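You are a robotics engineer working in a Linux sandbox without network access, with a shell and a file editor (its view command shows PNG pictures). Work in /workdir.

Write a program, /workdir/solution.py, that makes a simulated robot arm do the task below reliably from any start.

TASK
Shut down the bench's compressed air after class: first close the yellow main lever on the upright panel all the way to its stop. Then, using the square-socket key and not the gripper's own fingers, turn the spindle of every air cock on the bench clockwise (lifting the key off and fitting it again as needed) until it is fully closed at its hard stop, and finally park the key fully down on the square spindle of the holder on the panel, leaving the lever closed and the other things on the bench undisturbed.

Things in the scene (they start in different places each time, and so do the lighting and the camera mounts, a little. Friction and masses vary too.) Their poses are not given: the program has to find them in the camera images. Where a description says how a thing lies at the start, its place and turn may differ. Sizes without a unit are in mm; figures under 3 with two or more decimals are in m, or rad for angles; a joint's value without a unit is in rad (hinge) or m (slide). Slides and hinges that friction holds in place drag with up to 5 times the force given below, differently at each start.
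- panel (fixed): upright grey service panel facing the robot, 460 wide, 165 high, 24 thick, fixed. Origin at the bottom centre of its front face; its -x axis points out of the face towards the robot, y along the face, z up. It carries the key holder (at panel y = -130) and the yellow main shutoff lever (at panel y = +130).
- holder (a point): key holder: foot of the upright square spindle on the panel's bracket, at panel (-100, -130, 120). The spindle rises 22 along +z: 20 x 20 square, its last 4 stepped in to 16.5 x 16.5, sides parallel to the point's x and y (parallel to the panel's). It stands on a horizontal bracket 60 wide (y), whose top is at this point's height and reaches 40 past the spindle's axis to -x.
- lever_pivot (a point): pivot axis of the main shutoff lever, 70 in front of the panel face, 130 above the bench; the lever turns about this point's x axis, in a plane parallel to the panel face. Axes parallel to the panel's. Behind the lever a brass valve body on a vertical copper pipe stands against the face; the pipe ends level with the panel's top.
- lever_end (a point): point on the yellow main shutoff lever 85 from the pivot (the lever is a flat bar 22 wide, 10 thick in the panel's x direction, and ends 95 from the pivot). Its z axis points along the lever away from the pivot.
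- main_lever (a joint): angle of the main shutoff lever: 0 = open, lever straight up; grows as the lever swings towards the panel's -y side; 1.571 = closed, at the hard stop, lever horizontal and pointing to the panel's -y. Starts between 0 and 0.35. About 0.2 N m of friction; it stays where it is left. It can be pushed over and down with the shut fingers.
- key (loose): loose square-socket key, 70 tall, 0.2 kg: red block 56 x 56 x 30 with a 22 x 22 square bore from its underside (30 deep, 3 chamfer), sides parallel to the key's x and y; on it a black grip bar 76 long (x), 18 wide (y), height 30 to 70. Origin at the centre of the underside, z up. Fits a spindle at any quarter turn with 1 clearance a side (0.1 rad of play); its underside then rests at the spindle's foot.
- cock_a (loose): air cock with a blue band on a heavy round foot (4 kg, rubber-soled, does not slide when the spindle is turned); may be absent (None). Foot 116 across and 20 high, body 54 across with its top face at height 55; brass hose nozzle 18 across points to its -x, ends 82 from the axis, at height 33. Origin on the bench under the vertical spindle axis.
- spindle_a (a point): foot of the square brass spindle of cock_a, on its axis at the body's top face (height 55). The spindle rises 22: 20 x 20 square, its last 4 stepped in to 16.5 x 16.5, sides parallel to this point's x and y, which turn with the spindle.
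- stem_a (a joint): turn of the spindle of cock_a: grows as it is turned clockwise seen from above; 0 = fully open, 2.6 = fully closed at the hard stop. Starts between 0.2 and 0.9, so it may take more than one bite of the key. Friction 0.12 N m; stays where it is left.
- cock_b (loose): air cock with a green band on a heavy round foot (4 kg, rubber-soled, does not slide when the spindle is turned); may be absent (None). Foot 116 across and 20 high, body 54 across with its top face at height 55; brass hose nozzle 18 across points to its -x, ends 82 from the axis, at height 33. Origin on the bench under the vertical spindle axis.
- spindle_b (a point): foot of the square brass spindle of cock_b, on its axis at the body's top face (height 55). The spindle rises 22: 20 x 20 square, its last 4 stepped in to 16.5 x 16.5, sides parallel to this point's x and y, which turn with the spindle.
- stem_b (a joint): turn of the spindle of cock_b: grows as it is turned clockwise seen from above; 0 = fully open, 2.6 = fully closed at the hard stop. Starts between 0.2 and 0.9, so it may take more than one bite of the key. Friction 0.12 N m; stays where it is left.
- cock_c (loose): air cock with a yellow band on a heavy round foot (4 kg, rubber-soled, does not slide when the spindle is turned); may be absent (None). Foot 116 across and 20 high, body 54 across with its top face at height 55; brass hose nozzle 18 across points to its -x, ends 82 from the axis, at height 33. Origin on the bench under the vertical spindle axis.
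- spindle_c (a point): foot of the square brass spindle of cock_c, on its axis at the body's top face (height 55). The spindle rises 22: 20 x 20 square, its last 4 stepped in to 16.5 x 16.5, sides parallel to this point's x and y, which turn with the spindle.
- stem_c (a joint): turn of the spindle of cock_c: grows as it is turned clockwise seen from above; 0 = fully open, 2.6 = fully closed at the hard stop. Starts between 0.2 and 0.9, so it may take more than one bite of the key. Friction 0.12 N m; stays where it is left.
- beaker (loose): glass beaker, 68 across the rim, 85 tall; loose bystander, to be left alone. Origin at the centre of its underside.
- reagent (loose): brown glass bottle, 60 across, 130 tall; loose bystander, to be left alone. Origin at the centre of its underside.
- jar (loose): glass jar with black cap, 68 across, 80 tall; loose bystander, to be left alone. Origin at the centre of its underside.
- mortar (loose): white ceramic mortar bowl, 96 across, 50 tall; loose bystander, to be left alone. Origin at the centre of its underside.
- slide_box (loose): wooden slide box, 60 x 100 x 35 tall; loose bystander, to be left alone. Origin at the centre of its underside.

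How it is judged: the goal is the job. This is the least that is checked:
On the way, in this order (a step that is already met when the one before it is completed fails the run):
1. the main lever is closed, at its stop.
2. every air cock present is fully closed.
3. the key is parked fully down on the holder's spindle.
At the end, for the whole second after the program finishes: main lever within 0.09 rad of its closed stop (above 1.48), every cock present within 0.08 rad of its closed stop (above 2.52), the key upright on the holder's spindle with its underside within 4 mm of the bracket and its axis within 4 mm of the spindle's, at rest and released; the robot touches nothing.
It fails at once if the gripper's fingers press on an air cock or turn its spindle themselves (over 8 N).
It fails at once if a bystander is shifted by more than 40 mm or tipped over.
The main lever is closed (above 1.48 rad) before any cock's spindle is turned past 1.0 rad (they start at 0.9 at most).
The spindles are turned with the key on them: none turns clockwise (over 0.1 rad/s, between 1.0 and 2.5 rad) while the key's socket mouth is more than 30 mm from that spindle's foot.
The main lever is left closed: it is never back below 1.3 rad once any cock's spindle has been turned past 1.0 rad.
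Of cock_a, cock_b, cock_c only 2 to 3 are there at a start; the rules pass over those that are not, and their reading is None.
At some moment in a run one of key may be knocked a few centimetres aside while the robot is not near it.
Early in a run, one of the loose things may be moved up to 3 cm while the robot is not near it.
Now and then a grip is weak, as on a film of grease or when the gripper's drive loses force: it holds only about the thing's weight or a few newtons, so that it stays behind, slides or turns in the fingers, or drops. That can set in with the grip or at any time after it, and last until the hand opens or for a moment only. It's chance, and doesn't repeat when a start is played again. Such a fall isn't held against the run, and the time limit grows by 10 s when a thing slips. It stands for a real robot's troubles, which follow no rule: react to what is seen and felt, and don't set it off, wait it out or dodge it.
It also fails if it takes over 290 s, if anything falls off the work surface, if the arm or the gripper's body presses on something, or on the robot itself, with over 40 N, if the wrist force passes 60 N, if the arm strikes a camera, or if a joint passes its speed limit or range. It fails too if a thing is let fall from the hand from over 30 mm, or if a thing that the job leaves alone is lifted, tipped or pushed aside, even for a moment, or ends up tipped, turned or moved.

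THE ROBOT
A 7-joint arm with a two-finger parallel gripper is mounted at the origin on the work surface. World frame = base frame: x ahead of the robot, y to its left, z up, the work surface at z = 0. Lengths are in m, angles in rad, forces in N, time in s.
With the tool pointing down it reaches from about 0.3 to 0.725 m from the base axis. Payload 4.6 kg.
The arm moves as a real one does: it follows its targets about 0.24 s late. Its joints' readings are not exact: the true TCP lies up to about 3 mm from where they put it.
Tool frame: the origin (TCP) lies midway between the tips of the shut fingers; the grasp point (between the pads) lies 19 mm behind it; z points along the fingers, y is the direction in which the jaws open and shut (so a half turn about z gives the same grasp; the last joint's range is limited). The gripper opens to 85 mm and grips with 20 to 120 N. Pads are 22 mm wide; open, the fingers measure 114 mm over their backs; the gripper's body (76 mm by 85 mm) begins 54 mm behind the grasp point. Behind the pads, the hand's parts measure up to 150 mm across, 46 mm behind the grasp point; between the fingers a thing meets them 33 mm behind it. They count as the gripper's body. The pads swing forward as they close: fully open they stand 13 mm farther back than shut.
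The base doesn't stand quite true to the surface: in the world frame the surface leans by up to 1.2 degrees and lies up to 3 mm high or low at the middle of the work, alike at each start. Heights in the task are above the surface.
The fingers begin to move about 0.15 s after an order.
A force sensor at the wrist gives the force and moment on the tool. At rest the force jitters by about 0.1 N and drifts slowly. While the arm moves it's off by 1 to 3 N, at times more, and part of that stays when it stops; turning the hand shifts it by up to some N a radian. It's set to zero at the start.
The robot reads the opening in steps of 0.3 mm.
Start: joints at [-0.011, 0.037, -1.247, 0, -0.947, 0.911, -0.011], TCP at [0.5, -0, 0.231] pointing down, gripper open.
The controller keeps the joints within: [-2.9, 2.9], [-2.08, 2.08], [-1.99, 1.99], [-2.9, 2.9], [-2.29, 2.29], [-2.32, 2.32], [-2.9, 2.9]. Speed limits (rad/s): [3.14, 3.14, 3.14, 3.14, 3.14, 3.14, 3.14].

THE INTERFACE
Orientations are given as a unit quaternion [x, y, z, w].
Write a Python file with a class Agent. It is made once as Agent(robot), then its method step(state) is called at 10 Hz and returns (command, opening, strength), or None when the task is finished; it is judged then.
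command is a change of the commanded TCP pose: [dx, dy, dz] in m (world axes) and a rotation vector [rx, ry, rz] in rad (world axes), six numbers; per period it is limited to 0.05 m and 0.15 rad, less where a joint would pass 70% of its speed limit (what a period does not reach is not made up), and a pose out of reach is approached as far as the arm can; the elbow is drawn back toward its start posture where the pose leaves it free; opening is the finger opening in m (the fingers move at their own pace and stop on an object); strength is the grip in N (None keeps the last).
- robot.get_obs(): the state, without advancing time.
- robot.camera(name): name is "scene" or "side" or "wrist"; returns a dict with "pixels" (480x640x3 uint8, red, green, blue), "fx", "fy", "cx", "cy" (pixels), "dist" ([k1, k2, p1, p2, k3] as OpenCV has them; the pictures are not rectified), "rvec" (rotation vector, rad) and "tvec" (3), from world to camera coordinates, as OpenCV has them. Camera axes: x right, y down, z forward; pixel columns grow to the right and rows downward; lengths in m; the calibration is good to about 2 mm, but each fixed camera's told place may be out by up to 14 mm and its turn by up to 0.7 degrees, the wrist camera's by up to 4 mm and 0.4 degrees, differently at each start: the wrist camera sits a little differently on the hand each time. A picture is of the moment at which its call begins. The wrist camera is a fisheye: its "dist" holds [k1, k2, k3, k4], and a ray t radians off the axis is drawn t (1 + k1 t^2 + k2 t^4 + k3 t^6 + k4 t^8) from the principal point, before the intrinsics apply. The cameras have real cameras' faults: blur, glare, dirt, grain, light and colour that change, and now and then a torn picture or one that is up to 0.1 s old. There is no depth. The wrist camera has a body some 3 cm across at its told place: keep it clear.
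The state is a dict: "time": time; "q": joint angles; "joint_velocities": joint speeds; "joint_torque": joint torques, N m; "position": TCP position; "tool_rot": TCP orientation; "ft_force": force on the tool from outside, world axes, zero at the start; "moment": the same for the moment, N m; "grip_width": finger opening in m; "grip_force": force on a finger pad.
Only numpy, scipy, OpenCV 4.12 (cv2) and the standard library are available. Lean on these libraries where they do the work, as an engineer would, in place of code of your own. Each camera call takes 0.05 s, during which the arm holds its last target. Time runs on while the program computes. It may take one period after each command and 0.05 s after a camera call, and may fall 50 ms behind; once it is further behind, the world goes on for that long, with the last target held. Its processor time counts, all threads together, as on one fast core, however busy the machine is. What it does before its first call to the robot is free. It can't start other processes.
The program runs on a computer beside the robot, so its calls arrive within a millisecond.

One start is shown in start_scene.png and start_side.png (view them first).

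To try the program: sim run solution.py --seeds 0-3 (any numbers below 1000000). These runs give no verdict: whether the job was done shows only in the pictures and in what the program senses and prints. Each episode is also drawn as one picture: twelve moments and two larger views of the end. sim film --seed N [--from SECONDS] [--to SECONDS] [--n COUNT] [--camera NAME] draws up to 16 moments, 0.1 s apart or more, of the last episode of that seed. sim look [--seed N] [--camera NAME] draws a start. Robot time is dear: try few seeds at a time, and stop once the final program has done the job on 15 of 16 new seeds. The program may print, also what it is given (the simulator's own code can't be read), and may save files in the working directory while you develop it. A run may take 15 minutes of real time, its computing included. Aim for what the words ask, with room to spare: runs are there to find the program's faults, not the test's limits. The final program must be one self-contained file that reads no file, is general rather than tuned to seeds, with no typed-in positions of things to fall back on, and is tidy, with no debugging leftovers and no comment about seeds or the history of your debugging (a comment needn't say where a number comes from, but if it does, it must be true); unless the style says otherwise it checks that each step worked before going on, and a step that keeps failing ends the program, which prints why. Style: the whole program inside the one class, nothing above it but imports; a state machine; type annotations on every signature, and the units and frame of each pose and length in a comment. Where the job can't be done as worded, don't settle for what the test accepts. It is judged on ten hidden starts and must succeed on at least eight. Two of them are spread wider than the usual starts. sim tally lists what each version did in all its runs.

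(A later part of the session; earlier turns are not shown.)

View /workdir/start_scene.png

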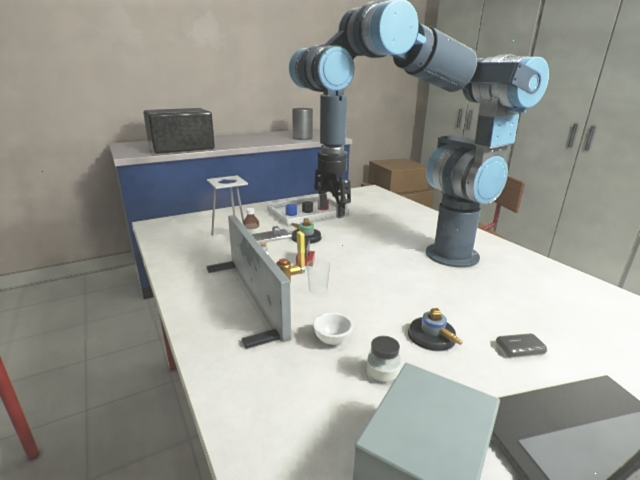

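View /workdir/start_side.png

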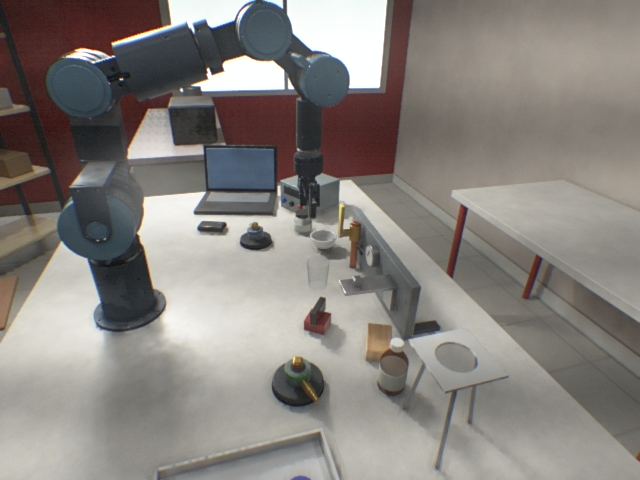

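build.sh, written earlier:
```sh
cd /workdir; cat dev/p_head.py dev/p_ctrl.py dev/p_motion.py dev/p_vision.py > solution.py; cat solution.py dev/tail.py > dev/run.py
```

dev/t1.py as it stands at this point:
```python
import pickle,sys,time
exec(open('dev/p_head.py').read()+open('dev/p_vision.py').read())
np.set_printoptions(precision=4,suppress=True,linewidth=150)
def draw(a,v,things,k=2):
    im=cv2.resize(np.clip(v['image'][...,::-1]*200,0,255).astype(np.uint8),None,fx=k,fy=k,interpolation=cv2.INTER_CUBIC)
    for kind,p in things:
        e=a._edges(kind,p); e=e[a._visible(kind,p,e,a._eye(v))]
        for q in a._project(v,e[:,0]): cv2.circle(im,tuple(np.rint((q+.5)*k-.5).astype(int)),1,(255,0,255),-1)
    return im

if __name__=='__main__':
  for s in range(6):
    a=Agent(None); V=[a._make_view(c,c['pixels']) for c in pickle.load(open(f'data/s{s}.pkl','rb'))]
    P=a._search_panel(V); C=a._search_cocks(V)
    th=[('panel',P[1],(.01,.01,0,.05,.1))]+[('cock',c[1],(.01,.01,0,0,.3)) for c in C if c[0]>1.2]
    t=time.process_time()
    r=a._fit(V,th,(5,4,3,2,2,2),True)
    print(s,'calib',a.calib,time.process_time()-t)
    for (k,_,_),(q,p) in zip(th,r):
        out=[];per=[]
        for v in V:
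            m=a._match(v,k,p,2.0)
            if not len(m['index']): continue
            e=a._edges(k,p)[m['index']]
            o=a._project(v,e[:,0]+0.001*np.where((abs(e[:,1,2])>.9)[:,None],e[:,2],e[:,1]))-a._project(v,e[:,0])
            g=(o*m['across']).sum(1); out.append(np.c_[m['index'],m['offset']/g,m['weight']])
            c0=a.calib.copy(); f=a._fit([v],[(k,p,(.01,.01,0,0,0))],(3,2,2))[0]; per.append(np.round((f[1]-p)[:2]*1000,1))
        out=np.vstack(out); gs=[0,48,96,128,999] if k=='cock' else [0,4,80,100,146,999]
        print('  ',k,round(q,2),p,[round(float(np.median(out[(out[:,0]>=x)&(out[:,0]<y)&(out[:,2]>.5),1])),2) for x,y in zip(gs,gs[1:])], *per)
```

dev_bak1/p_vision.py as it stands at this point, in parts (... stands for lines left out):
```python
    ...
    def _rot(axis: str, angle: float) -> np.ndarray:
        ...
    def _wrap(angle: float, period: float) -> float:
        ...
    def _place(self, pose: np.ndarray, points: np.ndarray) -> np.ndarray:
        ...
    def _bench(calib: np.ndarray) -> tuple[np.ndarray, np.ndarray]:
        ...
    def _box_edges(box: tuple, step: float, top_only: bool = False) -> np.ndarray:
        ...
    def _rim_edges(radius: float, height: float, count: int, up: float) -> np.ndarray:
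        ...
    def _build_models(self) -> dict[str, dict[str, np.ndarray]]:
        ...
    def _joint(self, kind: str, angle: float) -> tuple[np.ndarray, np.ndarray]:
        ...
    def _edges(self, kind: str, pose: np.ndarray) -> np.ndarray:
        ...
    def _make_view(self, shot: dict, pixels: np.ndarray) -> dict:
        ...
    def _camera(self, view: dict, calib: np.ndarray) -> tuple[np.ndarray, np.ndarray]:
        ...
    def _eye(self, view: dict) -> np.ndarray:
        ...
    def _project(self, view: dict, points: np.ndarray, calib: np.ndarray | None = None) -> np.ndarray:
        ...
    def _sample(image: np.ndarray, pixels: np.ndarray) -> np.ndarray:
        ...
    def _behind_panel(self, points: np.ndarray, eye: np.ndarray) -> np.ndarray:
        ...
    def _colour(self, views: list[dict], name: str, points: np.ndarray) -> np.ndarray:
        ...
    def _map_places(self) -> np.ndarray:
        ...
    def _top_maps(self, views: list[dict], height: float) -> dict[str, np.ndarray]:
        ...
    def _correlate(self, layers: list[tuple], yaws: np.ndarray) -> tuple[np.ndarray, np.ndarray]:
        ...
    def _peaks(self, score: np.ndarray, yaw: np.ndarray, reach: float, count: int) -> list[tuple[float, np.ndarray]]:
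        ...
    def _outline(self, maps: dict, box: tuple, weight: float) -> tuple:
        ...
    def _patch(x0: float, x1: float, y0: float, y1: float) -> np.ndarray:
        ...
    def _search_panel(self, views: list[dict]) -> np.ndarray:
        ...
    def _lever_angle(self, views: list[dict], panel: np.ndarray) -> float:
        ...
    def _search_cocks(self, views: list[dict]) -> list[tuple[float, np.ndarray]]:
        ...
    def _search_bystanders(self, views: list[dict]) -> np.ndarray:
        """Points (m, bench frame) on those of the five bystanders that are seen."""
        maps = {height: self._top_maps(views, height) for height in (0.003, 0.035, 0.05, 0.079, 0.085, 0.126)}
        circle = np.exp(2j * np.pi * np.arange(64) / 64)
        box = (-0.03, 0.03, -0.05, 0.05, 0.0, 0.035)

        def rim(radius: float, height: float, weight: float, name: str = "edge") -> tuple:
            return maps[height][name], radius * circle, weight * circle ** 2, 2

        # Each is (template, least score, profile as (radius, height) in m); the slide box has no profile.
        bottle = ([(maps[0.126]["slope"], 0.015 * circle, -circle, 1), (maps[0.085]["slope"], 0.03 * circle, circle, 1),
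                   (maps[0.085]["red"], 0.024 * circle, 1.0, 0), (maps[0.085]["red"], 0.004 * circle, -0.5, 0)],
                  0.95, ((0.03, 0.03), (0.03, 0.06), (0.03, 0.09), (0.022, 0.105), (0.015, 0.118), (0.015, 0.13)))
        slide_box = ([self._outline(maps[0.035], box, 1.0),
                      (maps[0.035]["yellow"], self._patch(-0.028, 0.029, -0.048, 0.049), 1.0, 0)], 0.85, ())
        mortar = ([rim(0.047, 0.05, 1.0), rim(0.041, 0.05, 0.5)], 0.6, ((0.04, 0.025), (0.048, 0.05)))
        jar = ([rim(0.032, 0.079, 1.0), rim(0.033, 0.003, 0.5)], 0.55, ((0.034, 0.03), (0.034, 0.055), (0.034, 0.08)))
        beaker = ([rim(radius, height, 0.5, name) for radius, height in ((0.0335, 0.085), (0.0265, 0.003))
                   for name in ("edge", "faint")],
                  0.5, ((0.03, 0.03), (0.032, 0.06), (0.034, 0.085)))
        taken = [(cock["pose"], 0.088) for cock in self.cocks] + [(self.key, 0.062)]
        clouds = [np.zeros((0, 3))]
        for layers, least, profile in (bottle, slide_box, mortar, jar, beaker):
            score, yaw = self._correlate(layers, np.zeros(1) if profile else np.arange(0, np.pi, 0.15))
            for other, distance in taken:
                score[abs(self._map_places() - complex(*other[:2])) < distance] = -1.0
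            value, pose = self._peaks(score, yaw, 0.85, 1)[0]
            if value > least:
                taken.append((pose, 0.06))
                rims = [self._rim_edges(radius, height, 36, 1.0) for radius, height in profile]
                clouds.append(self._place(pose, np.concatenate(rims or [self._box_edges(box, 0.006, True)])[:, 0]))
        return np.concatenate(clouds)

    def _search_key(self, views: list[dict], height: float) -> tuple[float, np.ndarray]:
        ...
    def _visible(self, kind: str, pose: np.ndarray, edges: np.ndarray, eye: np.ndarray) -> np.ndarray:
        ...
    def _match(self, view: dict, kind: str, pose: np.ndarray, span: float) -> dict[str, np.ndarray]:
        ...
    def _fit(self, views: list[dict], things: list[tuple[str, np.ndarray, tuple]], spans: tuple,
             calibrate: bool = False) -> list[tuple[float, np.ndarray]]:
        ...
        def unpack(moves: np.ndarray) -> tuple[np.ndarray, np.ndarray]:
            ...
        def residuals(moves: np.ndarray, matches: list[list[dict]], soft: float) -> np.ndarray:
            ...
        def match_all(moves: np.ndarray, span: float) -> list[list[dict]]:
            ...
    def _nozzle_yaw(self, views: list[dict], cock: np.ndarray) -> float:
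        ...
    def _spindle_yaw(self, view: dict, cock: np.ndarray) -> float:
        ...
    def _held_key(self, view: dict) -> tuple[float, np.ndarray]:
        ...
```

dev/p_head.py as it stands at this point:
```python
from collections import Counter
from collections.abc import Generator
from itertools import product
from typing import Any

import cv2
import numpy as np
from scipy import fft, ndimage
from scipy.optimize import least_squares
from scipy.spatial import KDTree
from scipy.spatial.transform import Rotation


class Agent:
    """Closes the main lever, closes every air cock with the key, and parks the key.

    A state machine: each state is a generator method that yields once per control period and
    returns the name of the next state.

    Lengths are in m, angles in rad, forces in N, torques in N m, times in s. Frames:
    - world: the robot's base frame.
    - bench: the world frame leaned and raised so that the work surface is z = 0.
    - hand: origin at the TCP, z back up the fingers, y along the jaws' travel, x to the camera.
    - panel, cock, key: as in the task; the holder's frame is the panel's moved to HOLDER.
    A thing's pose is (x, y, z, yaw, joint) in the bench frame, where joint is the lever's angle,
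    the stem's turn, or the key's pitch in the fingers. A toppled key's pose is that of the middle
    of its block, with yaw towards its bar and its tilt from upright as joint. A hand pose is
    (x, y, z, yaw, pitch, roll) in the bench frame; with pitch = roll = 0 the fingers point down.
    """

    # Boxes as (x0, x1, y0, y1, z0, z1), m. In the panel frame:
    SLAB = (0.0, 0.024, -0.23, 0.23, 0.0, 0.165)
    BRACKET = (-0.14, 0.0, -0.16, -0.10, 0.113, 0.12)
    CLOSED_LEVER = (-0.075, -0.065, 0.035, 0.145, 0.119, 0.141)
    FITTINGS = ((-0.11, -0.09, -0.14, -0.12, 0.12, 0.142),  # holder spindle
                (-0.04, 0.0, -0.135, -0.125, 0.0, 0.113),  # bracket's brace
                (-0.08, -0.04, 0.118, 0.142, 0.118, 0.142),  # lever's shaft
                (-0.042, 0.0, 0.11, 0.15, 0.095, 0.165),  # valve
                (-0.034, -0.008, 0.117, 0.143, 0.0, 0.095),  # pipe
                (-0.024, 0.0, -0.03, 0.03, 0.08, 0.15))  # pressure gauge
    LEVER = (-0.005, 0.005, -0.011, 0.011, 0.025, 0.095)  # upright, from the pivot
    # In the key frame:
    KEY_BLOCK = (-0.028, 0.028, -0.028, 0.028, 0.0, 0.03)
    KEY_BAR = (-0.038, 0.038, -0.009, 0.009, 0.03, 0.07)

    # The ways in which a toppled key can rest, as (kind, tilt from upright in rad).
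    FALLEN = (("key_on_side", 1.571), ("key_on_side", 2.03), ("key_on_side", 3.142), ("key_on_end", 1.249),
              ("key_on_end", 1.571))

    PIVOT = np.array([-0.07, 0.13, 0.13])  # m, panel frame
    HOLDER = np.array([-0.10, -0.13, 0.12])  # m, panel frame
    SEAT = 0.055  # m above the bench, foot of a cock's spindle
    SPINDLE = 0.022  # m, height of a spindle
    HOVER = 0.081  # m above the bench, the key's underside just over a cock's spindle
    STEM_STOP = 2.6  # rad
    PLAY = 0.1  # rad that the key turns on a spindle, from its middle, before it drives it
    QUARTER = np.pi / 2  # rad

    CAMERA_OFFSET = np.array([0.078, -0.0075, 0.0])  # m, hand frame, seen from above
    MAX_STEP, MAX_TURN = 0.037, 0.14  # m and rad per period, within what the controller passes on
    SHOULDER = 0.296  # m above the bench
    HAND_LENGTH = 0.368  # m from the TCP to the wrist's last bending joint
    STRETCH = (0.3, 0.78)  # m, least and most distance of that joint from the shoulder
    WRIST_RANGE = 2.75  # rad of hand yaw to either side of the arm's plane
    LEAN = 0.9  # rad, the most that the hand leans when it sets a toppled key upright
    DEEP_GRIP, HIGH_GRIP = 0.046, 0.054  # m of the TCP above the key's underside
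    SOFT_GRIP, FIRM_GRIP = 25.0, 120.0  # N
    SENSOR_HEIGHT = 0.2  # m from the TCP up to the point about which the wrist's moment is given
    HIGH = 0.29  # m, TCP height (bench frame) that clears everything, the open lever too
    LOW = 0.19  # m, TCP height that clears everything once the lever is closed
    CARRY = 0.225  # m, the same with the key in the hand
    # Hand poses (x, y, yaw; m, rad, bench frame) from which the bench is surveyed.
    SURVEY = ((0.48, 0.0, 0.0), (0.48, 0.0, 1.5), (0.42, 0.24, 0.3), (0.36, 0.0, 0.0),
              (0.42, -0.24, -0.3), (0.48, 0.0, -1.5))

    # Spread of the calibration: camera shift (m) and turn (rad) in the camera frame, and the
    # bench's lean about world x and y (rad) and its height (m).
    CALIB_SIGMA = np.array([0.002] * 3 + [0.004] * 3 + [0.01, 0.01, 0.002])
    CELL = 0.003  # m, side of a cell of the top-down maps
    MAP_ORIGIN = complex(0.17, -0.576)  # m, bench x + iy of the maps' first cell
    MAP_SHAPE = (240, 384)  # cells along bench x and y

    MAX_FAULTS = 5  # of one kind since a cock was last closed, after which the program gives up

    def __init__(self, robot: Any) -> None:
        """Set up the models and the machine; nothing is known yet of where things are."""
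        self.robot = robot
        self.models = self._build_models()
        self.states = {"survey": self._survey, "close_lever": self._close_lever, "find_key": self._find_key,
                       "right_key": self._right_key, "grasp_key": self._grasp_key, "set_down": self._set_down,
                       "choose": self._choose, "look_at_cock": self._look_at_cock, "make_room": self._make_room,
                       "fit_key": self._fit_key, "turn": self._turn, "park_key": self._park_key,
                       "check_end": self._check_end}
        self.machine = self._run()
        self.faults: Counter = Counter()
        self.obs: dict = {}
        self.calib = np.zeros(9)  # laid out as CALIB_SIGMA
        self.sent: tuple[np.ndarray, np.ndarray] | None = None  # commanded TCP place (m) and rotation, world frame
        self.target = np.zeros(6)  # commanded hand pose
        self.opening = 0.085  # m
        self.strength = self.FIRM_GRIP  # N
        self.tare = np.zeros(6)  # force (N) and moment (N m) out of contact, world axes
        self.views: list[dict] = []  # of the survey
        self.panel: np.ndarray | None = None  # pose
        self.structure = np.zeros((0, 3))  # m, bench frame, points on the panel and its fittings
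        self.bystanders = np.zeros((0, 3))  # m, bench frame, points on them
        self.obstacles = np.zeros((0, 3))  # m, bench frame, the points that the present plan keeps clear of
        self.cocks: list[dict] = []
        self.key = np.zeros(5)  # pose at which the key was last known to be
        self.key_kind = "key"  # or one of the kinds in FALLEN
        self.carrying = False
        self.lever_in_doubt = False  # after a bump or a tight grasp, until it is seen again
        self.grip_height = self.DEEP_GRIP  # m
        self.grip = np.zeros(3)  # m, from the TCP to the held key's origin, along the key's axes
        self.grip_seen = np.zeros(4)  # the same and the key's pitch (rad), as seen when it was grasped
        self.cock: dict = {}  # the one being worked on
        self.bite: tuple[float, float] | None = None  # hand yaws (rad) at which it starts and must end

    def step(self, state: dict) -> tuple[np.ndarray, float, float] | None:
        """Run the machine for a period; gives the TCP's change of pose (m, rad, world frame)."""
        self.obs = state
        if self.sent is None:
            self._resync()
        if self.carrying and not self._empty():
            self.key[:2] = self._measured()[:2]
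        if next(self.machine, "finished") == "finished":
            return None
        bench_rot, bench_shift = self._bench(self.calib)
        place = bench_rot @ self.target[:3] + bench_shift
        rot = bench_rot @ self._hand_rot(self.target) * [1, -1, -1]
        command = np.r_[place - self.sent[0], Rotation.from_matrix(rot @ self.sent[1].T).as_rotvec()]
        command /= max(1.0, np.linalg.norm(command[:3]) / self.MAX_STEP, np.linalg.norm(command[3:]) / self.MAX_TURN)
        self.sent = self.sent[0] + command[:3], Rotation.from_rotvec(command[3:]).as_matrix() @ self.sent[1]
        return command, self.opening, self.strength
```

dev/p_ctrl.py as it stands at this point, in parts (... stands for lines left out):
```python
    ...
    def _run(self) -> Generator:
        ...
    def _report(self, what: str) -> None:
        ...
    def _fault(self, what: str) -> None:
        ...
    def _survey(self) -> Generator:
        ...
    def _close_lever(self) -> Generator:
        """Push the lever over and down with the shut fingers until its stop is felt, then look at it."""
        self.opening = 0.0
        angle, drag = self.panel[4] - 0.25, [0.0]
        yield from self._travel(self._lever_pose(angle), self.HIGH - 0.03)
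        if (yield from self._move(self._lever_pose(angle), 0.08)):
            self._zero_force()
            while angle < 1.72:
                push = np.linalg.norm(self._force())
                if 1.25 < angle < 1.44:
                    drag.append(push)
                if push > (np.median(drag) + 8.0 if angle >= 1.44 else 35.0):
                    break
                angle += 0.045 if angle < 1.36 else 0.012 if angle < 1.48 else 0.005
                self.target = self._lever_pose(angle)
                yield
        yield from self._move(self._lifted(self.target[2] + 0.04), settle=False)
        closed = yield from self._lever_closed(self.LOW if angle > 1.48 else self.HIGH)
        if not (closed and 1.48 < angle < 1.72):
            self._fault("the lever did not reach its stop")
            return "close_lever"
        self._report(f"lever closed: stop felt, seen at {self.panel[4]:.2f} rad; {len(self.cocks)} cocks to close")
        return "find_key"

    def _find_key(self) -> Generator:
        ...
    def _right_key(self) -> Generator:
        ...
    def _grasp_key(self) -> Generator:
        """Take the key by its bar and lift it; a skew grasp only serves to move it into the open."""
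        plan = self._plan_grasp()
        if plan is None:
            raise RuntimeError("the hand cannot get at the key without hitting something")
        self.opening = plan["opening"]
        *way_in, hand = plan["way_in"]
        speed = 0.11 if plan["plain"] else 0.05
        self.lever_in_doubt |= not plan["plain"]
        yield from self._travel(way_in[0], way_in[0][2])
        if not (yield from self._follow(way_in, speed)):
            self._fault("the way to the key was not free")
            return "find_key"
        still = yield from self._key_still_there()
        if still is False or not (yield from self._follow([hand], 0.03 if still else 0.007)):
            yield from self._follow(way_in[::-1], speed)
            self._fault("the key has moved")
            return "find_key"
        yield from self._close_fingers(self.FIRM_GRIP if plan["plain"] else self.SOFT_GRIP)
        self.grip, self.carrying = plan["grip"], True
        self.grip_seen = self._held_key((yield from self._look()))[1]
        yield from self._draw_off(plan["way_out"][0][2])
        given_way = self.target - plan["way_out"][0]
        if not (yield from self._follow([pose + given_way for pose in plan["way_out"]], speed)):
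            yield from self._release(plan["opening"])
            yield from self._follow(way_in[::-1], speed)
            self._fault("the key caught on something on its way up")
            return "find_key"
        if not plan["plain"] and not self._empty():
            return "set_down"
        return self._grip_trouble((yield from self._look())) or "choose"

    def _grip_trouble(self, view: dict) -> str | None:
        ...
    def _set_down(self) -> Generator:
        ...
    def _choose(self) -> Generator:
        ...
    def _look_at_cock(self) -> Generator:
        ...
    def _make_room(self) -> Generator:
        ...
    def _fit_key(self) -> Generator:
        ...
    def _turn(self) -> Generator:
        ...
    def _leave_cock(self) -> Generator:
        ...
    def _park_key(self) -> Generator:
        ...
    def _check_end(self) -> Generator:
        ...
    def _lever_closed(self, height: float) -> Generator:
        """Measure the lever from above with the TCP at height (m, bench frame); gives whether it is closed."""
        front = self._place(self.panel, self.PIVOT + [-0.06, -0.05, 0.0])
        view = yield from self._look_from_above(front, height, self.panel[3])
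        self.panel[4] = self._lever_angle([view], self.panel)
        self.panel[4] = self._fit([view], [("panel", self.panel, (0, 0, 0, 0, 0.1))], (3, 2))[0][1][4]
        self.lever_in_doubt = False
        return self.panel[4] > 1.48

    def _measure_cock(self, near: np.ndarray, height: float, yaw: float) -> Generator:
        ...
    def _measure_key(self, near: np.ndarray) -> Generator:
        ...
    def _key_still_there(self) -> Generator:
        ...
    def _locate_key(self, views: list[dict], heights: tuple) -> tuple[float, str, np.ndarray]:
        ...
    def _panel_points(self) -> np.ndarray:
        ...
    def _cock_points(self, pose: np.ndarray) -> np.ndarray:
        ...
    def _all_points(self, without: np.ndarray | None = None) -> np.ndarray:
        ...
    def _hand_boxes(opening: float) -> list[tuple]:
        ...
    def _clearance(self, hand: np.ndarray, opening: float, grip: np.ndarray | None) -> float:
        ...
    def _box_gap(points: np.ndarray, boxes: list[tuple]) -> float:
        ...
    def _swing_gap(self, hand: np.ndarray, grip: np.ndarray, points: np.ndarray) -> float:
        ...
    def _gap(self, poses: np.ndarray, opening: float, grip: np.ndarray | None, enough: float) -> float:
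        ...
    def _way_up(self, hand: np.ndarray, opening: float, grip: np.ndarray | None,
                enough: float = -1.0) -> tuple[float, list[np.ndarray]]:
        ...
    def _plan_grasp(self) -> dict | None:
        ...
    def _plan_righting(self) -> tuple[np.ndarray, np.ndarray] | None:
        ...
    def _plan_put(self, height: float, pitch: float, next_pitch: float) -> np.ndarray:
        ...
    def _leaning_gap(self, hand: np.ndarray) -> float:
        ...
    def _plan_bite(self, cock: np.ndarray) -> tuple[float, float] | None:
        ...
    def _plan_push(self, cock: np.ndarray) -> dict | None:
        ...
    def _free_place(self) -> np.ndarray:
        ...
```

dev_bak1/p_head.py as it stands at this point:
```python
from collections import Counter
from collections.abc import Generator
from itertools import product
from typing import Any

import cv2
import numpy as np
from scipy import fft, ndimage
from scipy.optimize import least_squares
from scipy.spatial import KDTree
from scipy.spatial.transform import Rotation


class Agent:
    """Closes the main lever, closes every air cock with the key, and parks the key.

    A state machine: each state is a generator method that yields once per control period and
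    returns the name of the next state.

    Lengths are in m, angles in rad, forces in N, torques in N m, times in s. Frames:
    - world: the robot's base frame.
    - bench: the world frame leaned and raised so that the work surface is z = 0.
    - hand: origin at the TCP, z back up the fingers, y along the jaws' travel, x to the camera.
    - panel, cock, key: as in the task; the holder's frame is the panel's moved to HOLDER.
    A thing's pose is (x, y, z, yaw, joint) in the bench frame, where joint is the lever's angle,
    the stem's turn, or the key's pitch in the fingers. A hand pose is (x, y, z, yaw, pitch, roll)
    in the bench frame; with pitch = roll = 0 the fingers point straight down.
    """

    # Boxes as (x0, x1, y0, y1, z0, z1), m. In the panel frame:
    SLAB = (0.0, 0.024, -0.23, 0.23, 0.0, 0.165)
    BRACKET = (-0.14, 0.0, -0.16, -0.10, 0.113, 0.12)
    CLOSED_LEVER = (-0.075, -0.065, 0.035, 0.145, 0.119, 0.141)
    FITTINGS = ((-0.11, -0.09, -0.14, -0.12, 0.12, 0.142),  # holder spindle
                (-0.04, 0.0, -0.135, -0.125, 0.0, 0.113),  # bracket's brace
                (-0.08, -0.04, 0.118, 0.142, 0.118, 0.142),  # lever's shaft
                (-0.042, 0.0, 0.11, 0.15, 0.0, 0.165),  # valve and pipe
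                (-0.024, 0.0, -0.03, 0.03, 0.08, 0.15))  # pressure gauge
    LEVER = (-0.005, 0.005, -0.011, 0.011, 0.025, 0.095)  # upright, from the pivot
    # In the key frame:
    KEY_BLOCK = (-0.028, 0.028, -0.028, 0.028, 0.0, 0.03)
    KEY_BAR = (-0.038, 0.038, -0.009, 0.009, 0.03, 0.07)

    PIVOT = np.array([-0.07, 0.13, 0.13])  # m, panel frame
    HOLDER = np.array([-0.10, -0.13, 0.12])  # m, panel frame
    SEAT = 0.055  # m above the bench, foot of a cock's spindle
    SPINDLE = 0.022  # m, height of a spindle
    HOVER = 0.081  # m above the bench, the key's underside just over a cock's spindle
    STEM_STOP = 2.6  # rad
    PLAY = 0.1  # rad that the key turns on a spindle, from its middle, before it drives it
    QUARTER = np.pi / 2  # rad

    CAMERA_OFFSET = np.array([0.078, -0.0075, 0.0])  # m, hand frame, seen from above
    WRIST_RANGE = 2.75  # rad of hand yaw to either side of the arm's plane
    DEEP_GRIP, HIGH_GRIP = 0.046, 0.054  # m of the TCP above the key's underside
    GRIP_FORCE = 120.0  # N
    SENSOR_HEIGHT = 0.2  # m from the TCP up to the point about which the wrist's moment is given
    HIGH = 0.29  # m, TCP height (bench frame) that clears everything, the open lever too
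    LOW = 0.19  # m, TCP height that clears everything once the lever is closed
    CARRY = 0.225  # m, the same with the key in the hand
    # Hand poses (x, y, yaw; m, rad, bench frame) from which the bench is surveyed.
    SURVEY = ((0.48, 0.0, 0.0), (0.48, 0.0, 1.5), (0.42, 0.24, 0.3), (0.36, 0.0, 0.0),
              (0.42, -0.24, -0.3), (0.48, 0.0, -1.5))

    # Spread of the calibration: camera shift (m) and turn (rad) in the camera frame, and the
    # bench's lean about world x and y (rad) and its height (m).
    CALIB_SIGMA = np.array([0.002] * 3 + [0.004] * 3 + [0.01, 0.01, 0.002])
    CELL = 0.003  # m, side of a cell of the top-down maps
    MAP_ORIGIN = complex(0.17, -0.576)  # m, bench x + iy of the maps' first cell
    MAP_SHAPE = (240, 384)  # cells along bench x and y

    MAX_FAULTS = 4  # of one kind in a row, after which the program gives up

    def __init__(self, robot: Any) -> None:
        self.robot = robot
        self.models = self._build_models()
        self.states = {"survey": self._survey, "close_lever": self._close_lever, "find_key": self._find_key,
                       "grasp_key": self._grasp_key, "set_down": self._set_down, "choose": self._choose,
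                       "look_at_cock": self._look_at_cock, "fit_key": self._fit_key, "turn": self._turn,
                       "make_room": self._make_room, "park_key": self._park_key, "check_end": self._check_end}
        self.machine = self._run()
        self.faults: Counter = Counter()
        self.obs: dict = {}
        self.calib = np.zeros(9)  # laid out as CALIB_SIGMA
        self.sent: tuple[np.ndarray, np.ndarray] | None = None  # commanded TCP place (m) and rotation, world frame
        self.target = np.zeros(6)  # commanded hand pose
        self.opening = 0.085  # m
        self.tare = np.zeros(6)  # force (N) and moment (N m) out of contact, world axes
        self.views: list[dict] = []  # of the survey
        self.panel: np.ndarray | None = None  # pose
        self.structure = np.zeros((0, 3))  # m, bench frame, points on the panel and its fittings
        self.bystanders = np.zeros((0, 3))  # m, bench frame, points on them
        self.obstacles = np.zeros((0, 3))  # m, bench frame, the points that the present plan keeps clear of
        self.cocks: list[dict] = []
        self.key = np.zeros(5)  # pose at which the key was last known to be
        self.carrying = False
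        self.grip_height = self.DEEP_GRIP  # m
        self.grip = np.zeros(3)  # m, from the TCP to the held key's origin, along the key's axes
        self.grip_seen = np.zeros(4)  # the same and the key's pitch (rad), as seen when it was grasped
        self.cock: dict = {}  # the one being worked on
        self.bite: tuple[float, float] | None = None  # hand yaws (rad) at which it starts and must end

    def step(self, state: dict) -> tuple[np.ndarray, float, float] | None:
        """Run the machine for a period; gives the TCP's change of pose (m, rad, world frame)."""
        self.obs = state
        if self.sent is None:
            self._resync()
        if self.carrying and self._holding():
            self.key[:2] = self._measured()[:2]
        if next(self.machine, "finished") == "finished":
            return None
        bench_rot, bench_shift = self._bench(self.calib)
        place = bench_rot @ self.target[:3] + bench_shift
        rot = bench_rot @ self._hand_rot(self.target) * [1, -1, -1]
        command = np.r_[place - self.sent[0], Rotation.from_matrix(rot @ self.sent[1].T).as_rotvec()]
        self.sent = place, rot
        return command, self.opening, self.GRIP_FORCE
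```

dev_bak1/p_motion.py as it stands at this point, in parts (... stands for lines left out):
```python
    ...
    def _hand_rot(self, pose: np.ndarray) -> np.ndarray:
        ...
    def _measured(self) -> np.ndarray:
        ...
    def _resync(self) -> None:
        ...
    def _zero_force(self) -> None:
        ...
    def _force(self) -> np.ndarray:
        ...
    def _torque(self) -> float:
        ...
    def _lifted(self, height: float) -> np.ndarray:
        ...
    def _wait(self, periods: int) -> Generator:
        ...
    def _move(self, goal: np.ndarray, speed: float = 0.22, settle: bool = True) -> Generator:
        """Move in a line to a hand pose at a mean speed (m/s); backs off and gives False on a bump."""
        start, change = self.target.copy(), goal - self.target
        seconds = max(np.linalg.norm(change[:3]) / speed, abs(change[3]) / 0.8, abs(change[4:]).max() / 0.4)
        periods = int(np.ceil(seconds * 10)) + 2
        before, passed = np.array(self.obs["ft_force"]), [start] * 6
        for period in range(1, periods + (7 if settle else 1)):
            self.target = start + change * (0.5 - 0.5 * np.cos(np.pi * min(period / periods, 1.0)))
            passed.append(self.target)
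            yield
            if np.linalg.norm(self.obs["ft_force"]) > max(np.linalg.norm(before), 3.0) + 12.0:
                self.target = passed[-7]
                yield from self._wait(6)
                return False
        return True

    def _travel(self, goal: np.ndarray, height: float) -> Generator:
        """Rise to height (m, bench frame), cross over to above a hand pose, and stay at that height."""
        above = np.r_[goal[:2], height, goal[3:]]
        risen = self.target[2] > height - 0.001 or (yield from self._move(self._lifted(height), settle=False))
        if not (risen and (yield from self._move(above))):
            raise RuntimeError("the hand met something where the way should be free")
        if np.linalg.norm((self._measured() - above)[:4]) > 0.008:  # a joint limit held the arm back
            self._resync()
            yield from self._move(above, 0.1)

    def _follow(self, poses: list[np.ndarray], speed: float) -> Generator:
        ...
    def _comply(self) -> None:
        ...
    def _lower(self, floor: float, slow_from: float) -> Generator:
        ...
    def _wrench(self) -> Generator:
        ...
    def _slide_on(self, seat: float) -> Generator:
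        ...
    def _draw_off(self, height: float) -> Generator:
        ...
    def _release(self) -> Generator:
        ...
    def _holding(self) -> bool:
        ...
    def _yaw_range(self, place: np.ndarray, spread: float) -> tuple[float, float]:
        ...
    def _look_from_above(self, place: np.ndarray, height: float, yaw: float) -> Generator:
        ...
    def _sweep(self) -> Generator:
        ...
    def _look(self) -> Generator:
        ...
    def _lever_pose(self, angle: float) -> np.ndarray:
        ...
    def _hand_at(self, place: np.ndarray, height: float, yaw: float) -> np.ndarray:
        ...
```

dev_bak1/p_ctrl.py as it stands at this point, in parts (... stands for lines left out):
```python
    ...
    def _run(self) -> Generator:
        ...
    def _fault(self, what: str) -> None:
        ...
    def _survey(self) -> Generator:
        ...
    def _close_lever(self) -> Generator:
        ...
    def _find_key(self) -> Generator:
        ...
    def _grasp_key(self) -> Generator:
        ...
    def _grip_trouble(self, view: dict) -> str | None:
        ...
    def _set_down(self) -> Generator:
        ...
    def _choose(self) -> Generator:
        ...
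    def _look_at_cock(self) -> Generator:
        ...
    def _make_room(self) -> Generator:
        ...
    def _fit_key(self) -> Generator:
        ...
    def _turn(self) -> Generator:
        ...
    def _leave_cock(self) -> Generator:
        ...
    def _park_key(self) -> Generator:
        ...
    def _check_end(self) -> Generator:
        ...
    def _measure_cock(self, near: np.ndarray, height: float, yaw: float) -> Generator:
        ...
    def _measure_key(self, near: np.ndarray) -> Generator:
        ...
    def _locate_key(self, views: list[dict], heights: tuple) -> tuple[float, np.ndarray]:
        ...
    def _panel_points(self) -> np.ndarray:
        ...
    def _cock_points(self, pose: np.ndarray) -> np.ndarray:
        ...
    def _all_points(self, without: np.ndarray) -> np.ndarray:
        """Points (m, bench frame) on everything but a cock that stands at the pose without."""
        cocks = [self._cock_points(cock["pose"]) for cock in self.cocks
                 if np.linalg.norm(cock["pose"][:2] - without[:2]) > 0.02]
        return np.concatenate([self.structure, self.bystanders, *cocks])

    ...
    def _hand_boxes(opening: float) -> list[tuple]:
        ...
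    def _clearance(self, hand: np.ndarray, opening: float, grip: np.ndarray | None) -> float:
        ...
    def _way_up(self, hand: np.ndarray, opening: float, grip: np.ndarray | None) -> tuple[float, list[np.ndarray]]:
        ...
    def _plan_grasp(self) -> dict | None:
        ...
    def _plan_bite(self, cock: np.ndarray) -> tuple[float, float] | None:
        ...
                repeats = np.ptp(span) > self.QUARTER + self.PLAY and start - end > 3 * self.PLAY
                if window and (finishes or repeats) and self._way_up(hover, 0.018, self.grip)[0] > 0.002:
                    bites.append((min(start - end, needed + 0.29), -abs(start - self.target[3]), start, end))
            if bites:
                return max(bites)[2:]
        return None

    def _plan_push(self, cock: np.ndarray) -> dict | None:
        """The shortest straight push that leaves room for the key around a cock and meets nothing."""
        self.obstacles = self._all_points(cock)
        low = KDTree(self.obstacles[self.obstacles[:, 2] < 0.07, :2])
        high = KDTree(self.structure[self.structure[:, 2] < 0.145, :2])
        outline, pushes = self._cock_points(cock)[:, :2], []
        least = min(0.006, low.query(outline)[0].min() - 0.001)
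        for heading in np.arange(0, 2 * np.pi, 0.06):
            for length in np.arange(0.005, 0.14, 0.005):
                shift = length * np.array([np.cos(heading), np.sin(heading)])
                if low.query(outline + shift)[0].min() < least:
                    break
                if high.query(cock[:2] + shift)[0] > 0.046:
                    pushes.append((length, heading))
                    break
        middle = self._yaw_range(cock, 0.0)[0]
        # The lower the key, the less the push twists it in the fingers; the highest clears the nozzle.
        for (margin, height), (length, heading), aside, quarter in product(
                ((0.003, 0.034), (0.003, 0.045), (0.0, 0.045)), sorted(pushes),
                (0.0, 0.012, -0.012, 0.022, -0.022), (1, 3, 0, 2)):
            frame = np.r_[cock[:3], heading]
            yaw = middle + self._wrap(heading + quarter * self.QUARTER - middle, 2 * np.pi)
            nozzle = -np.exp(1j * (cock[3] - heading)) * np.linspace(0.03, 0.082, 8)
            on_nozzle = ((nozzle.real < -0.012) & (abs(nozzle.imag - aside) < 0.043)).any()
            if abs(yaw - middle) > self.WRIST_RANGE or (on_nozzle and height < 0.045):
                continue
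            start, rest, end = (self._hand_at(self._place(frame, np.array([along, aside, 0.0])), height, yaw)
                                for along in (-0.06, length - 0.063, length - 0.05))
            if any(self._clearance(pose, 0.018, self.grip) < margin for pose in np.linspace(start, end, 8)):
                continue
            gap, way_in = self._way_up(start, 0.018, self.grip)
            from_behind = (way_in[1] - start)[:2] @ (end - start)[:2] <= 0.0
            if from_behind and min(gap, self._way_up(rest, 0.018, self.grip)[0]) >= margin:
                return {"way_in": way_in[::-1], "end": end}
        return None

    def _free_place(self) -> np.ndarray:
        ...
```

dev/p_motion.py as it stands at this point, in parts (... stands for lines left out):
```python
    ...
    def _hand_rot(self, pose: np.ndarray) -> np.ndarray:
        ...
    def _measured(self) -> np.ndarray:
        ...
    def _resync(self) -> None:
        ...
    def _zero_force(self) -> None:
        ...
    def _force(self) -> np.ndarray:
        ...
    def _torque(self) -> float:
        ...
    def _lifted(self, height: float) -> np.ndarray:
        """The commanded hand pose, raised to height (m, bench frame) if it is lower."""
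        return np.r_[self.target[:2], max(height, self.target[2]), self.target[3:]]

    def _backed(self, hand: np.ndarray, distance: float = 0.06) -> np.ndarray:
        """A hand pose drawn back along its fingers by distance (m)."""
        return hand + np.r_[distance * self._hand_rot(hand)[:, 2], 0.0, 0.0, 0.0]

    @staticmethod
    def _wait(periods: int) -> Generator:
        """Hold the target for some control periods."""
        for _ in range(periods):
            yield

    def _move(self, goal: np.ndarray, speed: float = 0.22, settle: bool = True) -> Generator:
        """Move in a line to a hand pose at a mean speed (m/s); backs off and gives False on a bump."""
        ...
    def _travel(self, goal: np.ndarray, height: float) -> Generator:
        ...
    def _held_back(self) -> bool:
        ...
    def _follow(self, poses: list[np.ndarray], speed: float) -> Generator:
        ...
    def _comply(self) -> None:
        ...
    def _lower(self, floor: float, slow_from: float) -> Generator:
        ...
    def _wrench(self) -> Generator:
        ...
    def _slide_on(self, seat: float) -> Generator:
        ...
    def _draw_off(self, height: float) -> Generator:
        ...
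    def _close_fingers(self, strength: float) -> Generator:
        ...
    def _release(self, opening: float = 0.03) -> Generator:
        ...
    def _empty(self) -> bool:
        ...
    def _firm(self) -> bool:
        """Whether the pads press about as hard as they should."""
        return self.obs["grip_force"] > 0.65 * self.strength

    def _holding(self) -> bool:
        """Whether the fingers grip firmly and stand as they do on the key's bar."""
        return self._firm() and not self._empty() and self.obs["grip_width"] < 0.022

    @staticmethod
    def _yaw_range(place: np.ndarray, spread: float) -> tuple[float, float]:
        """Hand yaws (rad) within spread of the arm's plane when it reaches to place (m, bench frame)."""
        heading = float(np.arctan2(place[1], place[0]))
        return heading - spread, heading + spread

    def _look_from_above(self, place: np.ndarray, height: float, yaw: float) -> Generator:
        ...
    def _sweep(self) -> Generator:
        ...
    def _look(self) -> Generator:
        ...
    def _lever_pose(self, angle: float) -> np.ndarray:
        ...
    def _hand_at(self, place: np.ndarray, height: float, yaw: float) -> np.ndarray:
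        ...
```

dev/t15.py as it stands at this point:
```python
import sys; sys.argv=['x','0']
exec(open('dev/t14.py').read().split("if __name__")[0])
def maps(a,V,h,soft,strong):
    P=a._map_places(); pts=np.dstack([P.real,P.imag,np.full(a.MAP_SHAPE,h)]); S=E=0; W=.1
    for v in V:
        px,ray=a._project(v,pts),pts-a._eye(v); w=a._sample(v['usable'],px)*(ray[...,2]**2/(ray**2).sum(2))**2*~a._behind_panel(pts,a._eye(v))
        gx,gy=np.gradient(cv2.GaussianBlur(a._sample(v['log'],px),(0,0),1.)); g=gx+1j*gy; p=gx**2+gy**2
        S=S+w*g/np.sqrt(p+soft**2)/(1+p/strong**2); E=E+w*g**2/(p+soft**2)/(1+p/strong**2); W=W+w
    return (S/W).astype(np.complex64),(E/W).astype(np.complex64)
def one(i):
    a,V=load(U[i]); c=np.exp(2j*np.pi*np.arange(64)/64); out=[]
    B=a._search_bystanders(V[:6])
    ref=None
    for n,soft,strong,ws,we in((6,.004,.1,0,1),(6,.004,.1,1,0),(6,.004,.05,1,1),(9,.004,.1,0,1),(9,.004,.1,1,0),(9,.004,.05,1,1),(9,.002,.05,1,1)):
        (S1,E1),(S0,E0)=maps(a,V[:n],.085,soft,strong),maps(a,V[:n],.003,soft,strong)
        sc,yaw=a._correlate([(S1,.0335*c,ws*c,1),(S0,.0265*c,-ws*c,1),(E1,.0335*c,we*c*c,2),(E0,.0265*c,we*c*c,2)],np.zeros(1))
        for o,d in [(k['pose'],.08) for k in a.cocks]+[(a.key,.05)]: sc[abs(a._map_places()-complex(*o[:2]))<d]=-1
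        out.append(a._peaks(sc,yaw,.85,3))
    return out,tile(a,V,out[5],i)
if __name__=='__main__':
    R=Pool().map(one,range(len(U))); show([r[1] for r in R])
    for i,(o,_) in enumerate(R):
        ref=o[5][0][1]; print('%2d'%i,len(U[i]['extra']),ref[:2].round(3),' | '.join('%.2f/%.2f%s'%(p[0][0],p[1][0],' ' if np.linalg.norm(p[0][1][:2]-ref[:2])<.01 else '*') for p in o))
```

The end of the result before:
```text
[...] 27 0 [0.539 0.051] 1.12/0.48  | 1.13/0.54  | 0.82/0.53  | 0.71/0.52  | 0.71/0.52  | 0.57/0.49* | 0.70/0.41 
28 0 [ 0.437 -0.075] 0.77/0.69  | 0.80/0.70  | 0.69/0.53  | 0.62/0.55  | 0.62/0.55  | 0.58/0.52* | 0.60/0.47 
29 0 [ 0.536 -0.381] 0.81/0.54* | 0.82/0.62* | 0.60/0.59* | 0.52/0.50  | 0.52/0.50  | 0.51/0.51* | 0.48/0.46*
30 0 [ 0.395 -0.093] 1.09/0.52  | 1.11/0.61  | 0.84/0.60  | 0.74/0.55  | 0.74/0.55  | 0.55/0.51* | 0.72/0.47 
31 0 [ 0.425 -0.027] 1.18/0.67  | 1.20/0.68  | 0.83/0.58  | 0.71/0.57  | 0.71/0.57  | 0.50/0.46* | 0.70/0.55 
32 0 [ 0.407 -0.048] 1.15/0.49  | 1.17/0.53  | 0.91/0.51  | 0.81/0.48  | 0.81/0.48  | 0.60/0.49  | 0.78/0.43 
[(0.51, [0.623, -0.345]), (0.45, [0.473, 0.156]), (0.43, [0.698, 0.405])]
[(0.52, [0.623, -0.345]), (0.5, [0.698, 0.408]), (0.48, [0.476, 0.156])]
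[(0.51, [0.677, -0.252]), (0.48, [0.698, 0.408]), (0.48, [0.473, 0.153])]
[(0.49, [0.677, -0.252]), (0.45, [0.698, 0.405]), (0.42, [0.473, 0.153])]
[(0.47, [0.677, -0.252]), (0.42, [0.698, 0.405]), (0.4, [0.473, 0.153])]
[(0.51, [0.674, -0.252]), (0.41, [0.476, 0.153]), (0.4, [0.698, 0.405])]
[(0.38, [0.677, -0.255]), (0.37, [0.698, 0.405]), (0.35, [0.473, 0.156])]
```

```bash
cd /workdir && python3 - <<'E'
def sub(f,a,b,n=1):
    s=open(f).read(); assert s.count(a)>=1,(f,a); open(f,'w').write(s.replace(a,b) if n==0 else s.replace(a,b,n))
c='dev/p_ctrl.py'; m='dev/p_motion.py'; h='dev/p_head.py'; v='dev/p_vision.py'
sub(v,'''        beaker = ([rim(radius, height, 0.5, name) for radius, height in ((0.0335, 0.085), (0.0265, 0.003))
                   for name in ("edge", "faint")],
                  0.5, (''','''        beaker = ([rim(0.0335, 0.085, 1.0, "faint"), rim(0.0265, 0.003, 1.0, "faint")],
                  0.45, (''')
sub(v,'[(cock["pose"], 0.088) for cock in self.cocks] + [(self.key, 0.062)]','[(cock["pose"], 0.084) for cock in self.cocks] + [(self.key, 0.056)]')
# lever
sub(h,'''        self.lever_in_doubt =''','''        self.lever_least = 1.42  # rad, the least angle at which the lever may be seen and count as closed
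        self.lever_in_doubt =''')
sub(c,'return self.panel[4] > 1.48','return self.panel[4] > self.lever_least')
sub(c,'''        self._report(f"lever closed''','''        self.lever_least = self.panel[4] - 0.07  # the camera's error in this angle is alike at each look
        self._report(f"lever closed''')
# bumps
sub(h,'''        self.obstacles = np''','''        self.felt = np.zeros((0, 3))  # m, bench frame, points on unseen things that the hand met near the key
        self.bump: np.ndarray | None = None  # m, bench frame, where the hand last met something
        self.obstacles = np''')
sub(m,'''        before, passed = np.array(self.obs["ft_force"]), [start] * 6
''','''        before, passed = np.r_[self.obs["ft_force"], self.obs["moment"]], [start] * 6
''')
sub(m,'''max(np.linalg.norm(before), 3.0) + 12.0:
''','''max(np.linalg.norm(before[:3]), 3.0) + 12.0:
                self.bump = self._contact(self.obs["ft_force"] - before[:3], self.obs["moment"] - before[3:])
''')
sub(m,'''    def _travel(''','''    def _contact(self, force: np.ndarray, moment: np.ndarray) -> np.ndarray:
        """Where (m, bench frame) a force (N) with its moment (N m) acts: where its line enters the hand."""
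        hand = self._measured()
        rot, boxes = self._hand_rot(hand), self._hand_boxes(self.obs["grip_width"])
        nearest = self.SENSOR_HEIGHT * rot[:, 2] + np.cross(force, moment) / (force @ force)
        line = nearest + np.outer(np.arange(-0.25, 0.25, 0.002), force / np.linalg.norm(force))
        gaps = [max(self._box_gap(point[None] @ rot, boxes), 0.002) for point in line]
        return hand[:3] + line[np.argmin(gaps)]

    def _travel(''')
sub(c,'return np.concatenate([self.structure, self.bystanders, *cocks])','return np.concatenate([self.structure, self.bystanders, self.felt, *cocks])')
sub(c,'''    @staticmethod
    def _hand_boxes''','''    def _note_bump(self) -> None:
        """Take it that a thing the size of a glass stands under the last bump, on its side away from the key."""
        if self.bump is not None:
            away = self.bump[:2] - self.key[:2]
            middle = np.r_[self.bump[:2] + 0.025 * away / np.linalg.norm(away), 0.0]
            rings = [self._rim_edges(radius, height, 24, 1.0)[:, 0] for radius in (0.015, 0.03)
                     for height in np.linspace(0.025, self.bump[2] + 0.003, 5)]
            self.felt = np.concatenate([self.felt, np.concatenate(rings) + middle])

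    @staticmethod
    def _hand_boxes''')
s=open(c).read()
a=s.index('''        if not (yield from self._follow(way_in, speed)):'''); b=s.index('        yield from self._close_fingers(self.FIRM_GRIP if')
s=s[:a]+'''        self.bump = None
        if not (yield from self._follow(way_in, speed)):
            self._note_bump()
            self._fault("the way to the key was not free")
            return "find_key"
        still = yield from self._key_still_there()
        if still is False or not (yield from self._follow([hand], 0.03 if still else 0.007)):
            self._note_bump()
            yield from self._follow(way_in[::-1], speed)
            self._fault("the key has moved" if still is False else "the way to the key was not free")
            return "find_key"
'''+s[b:]
a=s.index('''        outline, pushes = '''); b=s.index('                if high.query(')
s=s[:a]+'''        axis, nozzle = cock[None, :2], self._place(cock, np.outer(np.arange(-0.074, -0.05, 0.005), [1, 0, 0]))[:, :2]
        # Foot and nozzle keep 8 mm from other things, or at least come no nearer than they are.
        parts = [(part, min(radius + 0.008, low.query(part)[0].min() - 0.0003))
                 for part, radius in ((axis, 0.058), (nozzle, 0.009))]
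        pushes = []
        for heading in np.arange(0, 2 * np.pi, 0.06):
            for length in np.arange(0.005, 0.14, 0.005):
                shift = length * np.array([np.cos(heading), np.sin(heading)])
                if any(low.query(part + shift)[0].min() < least for part, least in parts):
                    break
'''+s[b:]
s=s.replace('''            nozzle = -np.exp(1j * (cock[3] - heading)) * np.linspace(0.03, 0.082, 8)
            on_nozzle = ((nozzle.real < -0.012) & (abs(nozzle.imag - aside) < 0.043)).any()''','''            spout = -np.exp(1j * (cock[3] - heading)) * np.linspace(0.03, 0.082, 8)
            on_nozzle = ((spout.real < -0.012) & (abs(spout.imag - aside) < 0.043)).any()''')
open(c,'w').write(s)
sub(c,'''        self.grip, self.carrying = plan["grip"], True
''','''        self.grip, self.carrying, self.felt = plan["grip"], True, self.felt[:0]
''')
E
sh dev/build.sh; awk 'length>120{print FILENAME":"FNR": "$0}' dev/p_*.py; grep -n "def _plan_push" -A42 dev/p_ctrl.py; cat > dev/t17.py <<'E'
import sys; sys.argv=['x','0']
exec(open('dev/t14.py').read().split("def old")[0])
import time
np.set_printoptions(precision=3,suppress=True,linewidth=200)
def prep(i):
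    a,V=load(U[i]); a.obstacles=a.structure=a._panel_points()
    for c in a.cocks:
        for yaw in np.arange(0,np.pi,.2):
            if a._clearance(np.r_[c['pose'][:2],a.SEAT+a.DEEP_GRIP,yaw,0,0],.018,None)<.006: a.grip_height=a.HIGH_GRIP
    a.grip=np.array([0,0,-a.grip_height]); a.bystanders=a._search_bystanders(V[:6]); return a
def one(i):
    a=prep(i); loc=lambda p:((p[:3]-a.panel[:3])@a._rot('z',a.panel[3])*1000).round()[:2]; o=''
    bk=a.bystanders[-36:].mean(0)
    for c in a.cocks:
        if a._plan_bite(c['pose']) is None:
            t=time.process_time(); p=a._plan_push(c['pose']); o+=' '.join(map(str,(i,'cock',loc(c['pose']),'beaker',loc(bk),p and (*[loc(w) for w in p['way_in'][1:]],loc(p['end'])),'%.1fs\n'%(time.process_time()-t))))
    g=a._plan_grasp(); 
    if not(g and g['plain']):
        a.obstacles=a.structure; allp=a._all_points; a._all_points=lambda w:a.structure; g2=a._plan_grasp()
        o+='%d key %s %s; structure only: %s\n'%(i,loc(a.key),g and (g['way_in'][-1][2:5]-[0,a.key[3],0],g['grip'][0]),g2 and g2['plain'])
    return o
if __name__=='__main__': print(''.join(Pool().map(one,range(len(U)))))
E
export OMP_NUM_THREADS=1 OPENBLAS_NUM_THREADS=1; python3 dev/t17.py
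```

```text
621:    def _plan_push(self, cock: np.ndarray) -> dict | None:
622-        """The shortest straight push that leaves room for the key around a cock and meets nothing."""
623-        self.obstacles = self._all_points(cock)
624-        low = KDTree(self.obstacles[self.obstacles[:, 2] < 0.07, :2])
625-        high = KDTree(self.structure[self.structure[:, 2] < 0.145, :2])
626-        axis, nozzle = cock[None, :2], self._place(cock, np.outer(np.arange(-0.074, -0.05, 0.005), [1, 0, 0]))[:, :2]
627-        # Foot and nozzle keep 8 mm from other things, or at least come no nearer than they are.
628-        parts = [(part, min(radius + 0.008, low.query(part)[0].min() - 0.0003))
629-                 for part, radius in ((axis, 0.058), (nozzle, 0.009))]
630-        pushes = []
631-        for heading in np.arange(0, 2 * np.pi, 0.06):
632-            for length in np.arange(0.005, 0.14, 0.005):
633-                shift = length * np.array([np.cos(heading), np.sin(heading)])
634-                if any(low.query(part + shift)[0].min() < least for part, least in parts):
635-                    break
636-                if high.query(cock[:2] + shift)[0] > 0.046:
637-                    pushes.append((length, heading))
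638-                    break
639-        middle = self._yaw_range(cock, 0.0)[0]
640-        # The lower the key, the less the push twists it in the fingers; the highest clears the nozzle.
641-        for (margin, height), (length, heading), aside, quarter in product(
642-                ((0.003, 0.034), (0.003, 0.045), (0.0, 0.045)), sorted(pushes),
643-                (0.0, 0.012, -0.012, 0.022, -0.022), (1, 3, 0, 2)):
644-            frame = np.r_[cock[:3], heading]
645-            yaw = middle + self._wrap(heading + quarter * self.QUARTER - middle, 2 * np.pi)
646-            spout = -np.exp(1j * (cock[3] - heading)) * np.linspace(0.03, 0.082, 8)
647-            on_nozzle = ((spout.real < -0.012) & (abs(spout.imag - aside) < 0.043)).any()
648-            if abs(yaw - middle) > self.WRIST_RANGE or (on_nozzle and height < 0.045):
649-                continue
650-            start, rest, end = (self._hand_at(self._place(frame, np.array([along, aside, 0.0])), height, yaw)
651-                                for along in (-0.06, length - 0.063, length - 0.05))
652-            if self._gap(np.linspace(start, end, 8), 0.018, self.grip, margin) < margin:
653-                continue
654-            gap, way_in = self._way_up(start, 0.018, self.grip)
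655-            from_behind = (way_in[1] - start)[:2] @ (end - start)[:2] <= 0.0
656-            if from_behind and min(gap, self._way_up(rest, 0.018, self.grip)[0]) >= margin:
657-                return {"way_in": way_in[::-1], "end": end}
658-        return None
659-
660-    def _free_place(self) -> np.ndarray:
661-        """A place (m, bench frame) near the hand with nothing but bare bench around it in the survey."""
662-        clutter = np.maximum(*(abs(self._top_maps(self.views, height)["edge"]) for height in (0.01, 0.07)))
663-        clutter = ndimage.maximum_filter(ndimage.gaussian_filter(clutter, 2.0), round(0.16 / self.CELL))
0 cock [-97.  23.] beaker [-118.  -60.] None 2.1s
0 key [-114. -210.] (array([ 0.054, -3.142,  0.   ]), np.float64(-0.013000000000000012)); structure only: False
2 key [-121.   48.] (array([ 0.046, -0.55 , -0.4  ]), np.float64(0.0)); structure only: False
3 key [-97.  62.] (array([ 0.046,  0.   , -0.4  ]), np.float64(0.025000000000000022)); structure only: False
4 key [-172. -119.] (array([ 0.054, -3.142,  0.   ]), np.float64(0.0)); structure only: False
5 key [-116.  107.] (array([ 0.046,  0.   , -0.2  ]), np.float64(0.02500000000000001)); structure only: False
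6 key [-115. -203.] (array([0.054, 0.   , 0.   ]), np.float64(0.0)); structure only: False
8 cock [-87.  40.] beaker [-89. 169.] (array([-123.,   99.]), array([-111.,   99.]), array([-109.,   39.])) 1.8s
11 key [-93. 218.] (array([ 0.046,  0.   , -0.2  ]), np.float64(0.0)); structure only: False
12 key [-208. -151.] (array([ 0.046, -3.142,  0.   ]), np.float64(0.012999999999999979)); structure only: False
14 cock [-103.   40.] beaker [-185.  -53.] (array([-122.,   99.]), array([-110.,   99.]), array([-104.,   45.])) 1.2s
16 cock [-108. -179.] beaker [-145.  -43.] (array([ -48., -200.]), array([ -48., -200.]), array([-133., -201.])) 0.2s
17 cock [-112. -169.] beaker [-81. -56.] (array([ -56., -199.]), array([ -56., -199.]), array([-140., -187.])) 2.2s
18 cock [-107.   52.] beaker [-226.    3.] (array([-91., -10.]), array([-91., -10.]), array([-111.,   19.])) 0.3s
19 cock [-105.  -74.] beaker [-112.  128.] (array([-44., -65.]), array([-44., -65.]), array([-129.,  -61.])) 0.5s
21 key [-180. -203.] (array([ 0.046, -3.142,  0.   ]), np.float64(-0.012999999999999979)); structure only: False
24 cock [-144.  -74.] beaker [-103.    8.] (array([-84., -63.]), array([-84., -63.]), array([-129.,  -63.])) 3.5s
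26 key [-116. -204.] (array([ 0.046,  0.   , -0.2  ]), np.float64(0.013000000000000046)); structure only: False
30 key [-113.    5.] (array([0.046, 0.   , 0.   ]), np.float64(0.01300000000000001)); structure only: False
31 cock [ -91. -201.] beaker [-198.    7.] (array([-168., -195.]), array([-150., -177.]), array([-135., -191.])) 1.5s
31 key [-93.   8.] (array([0.046, 0.   , 0.   ]), np.float64(0.013000000000000005)); structure only: False
32 cock [-106.  -98.] beaker [-268. -169.] None 4.9s
```

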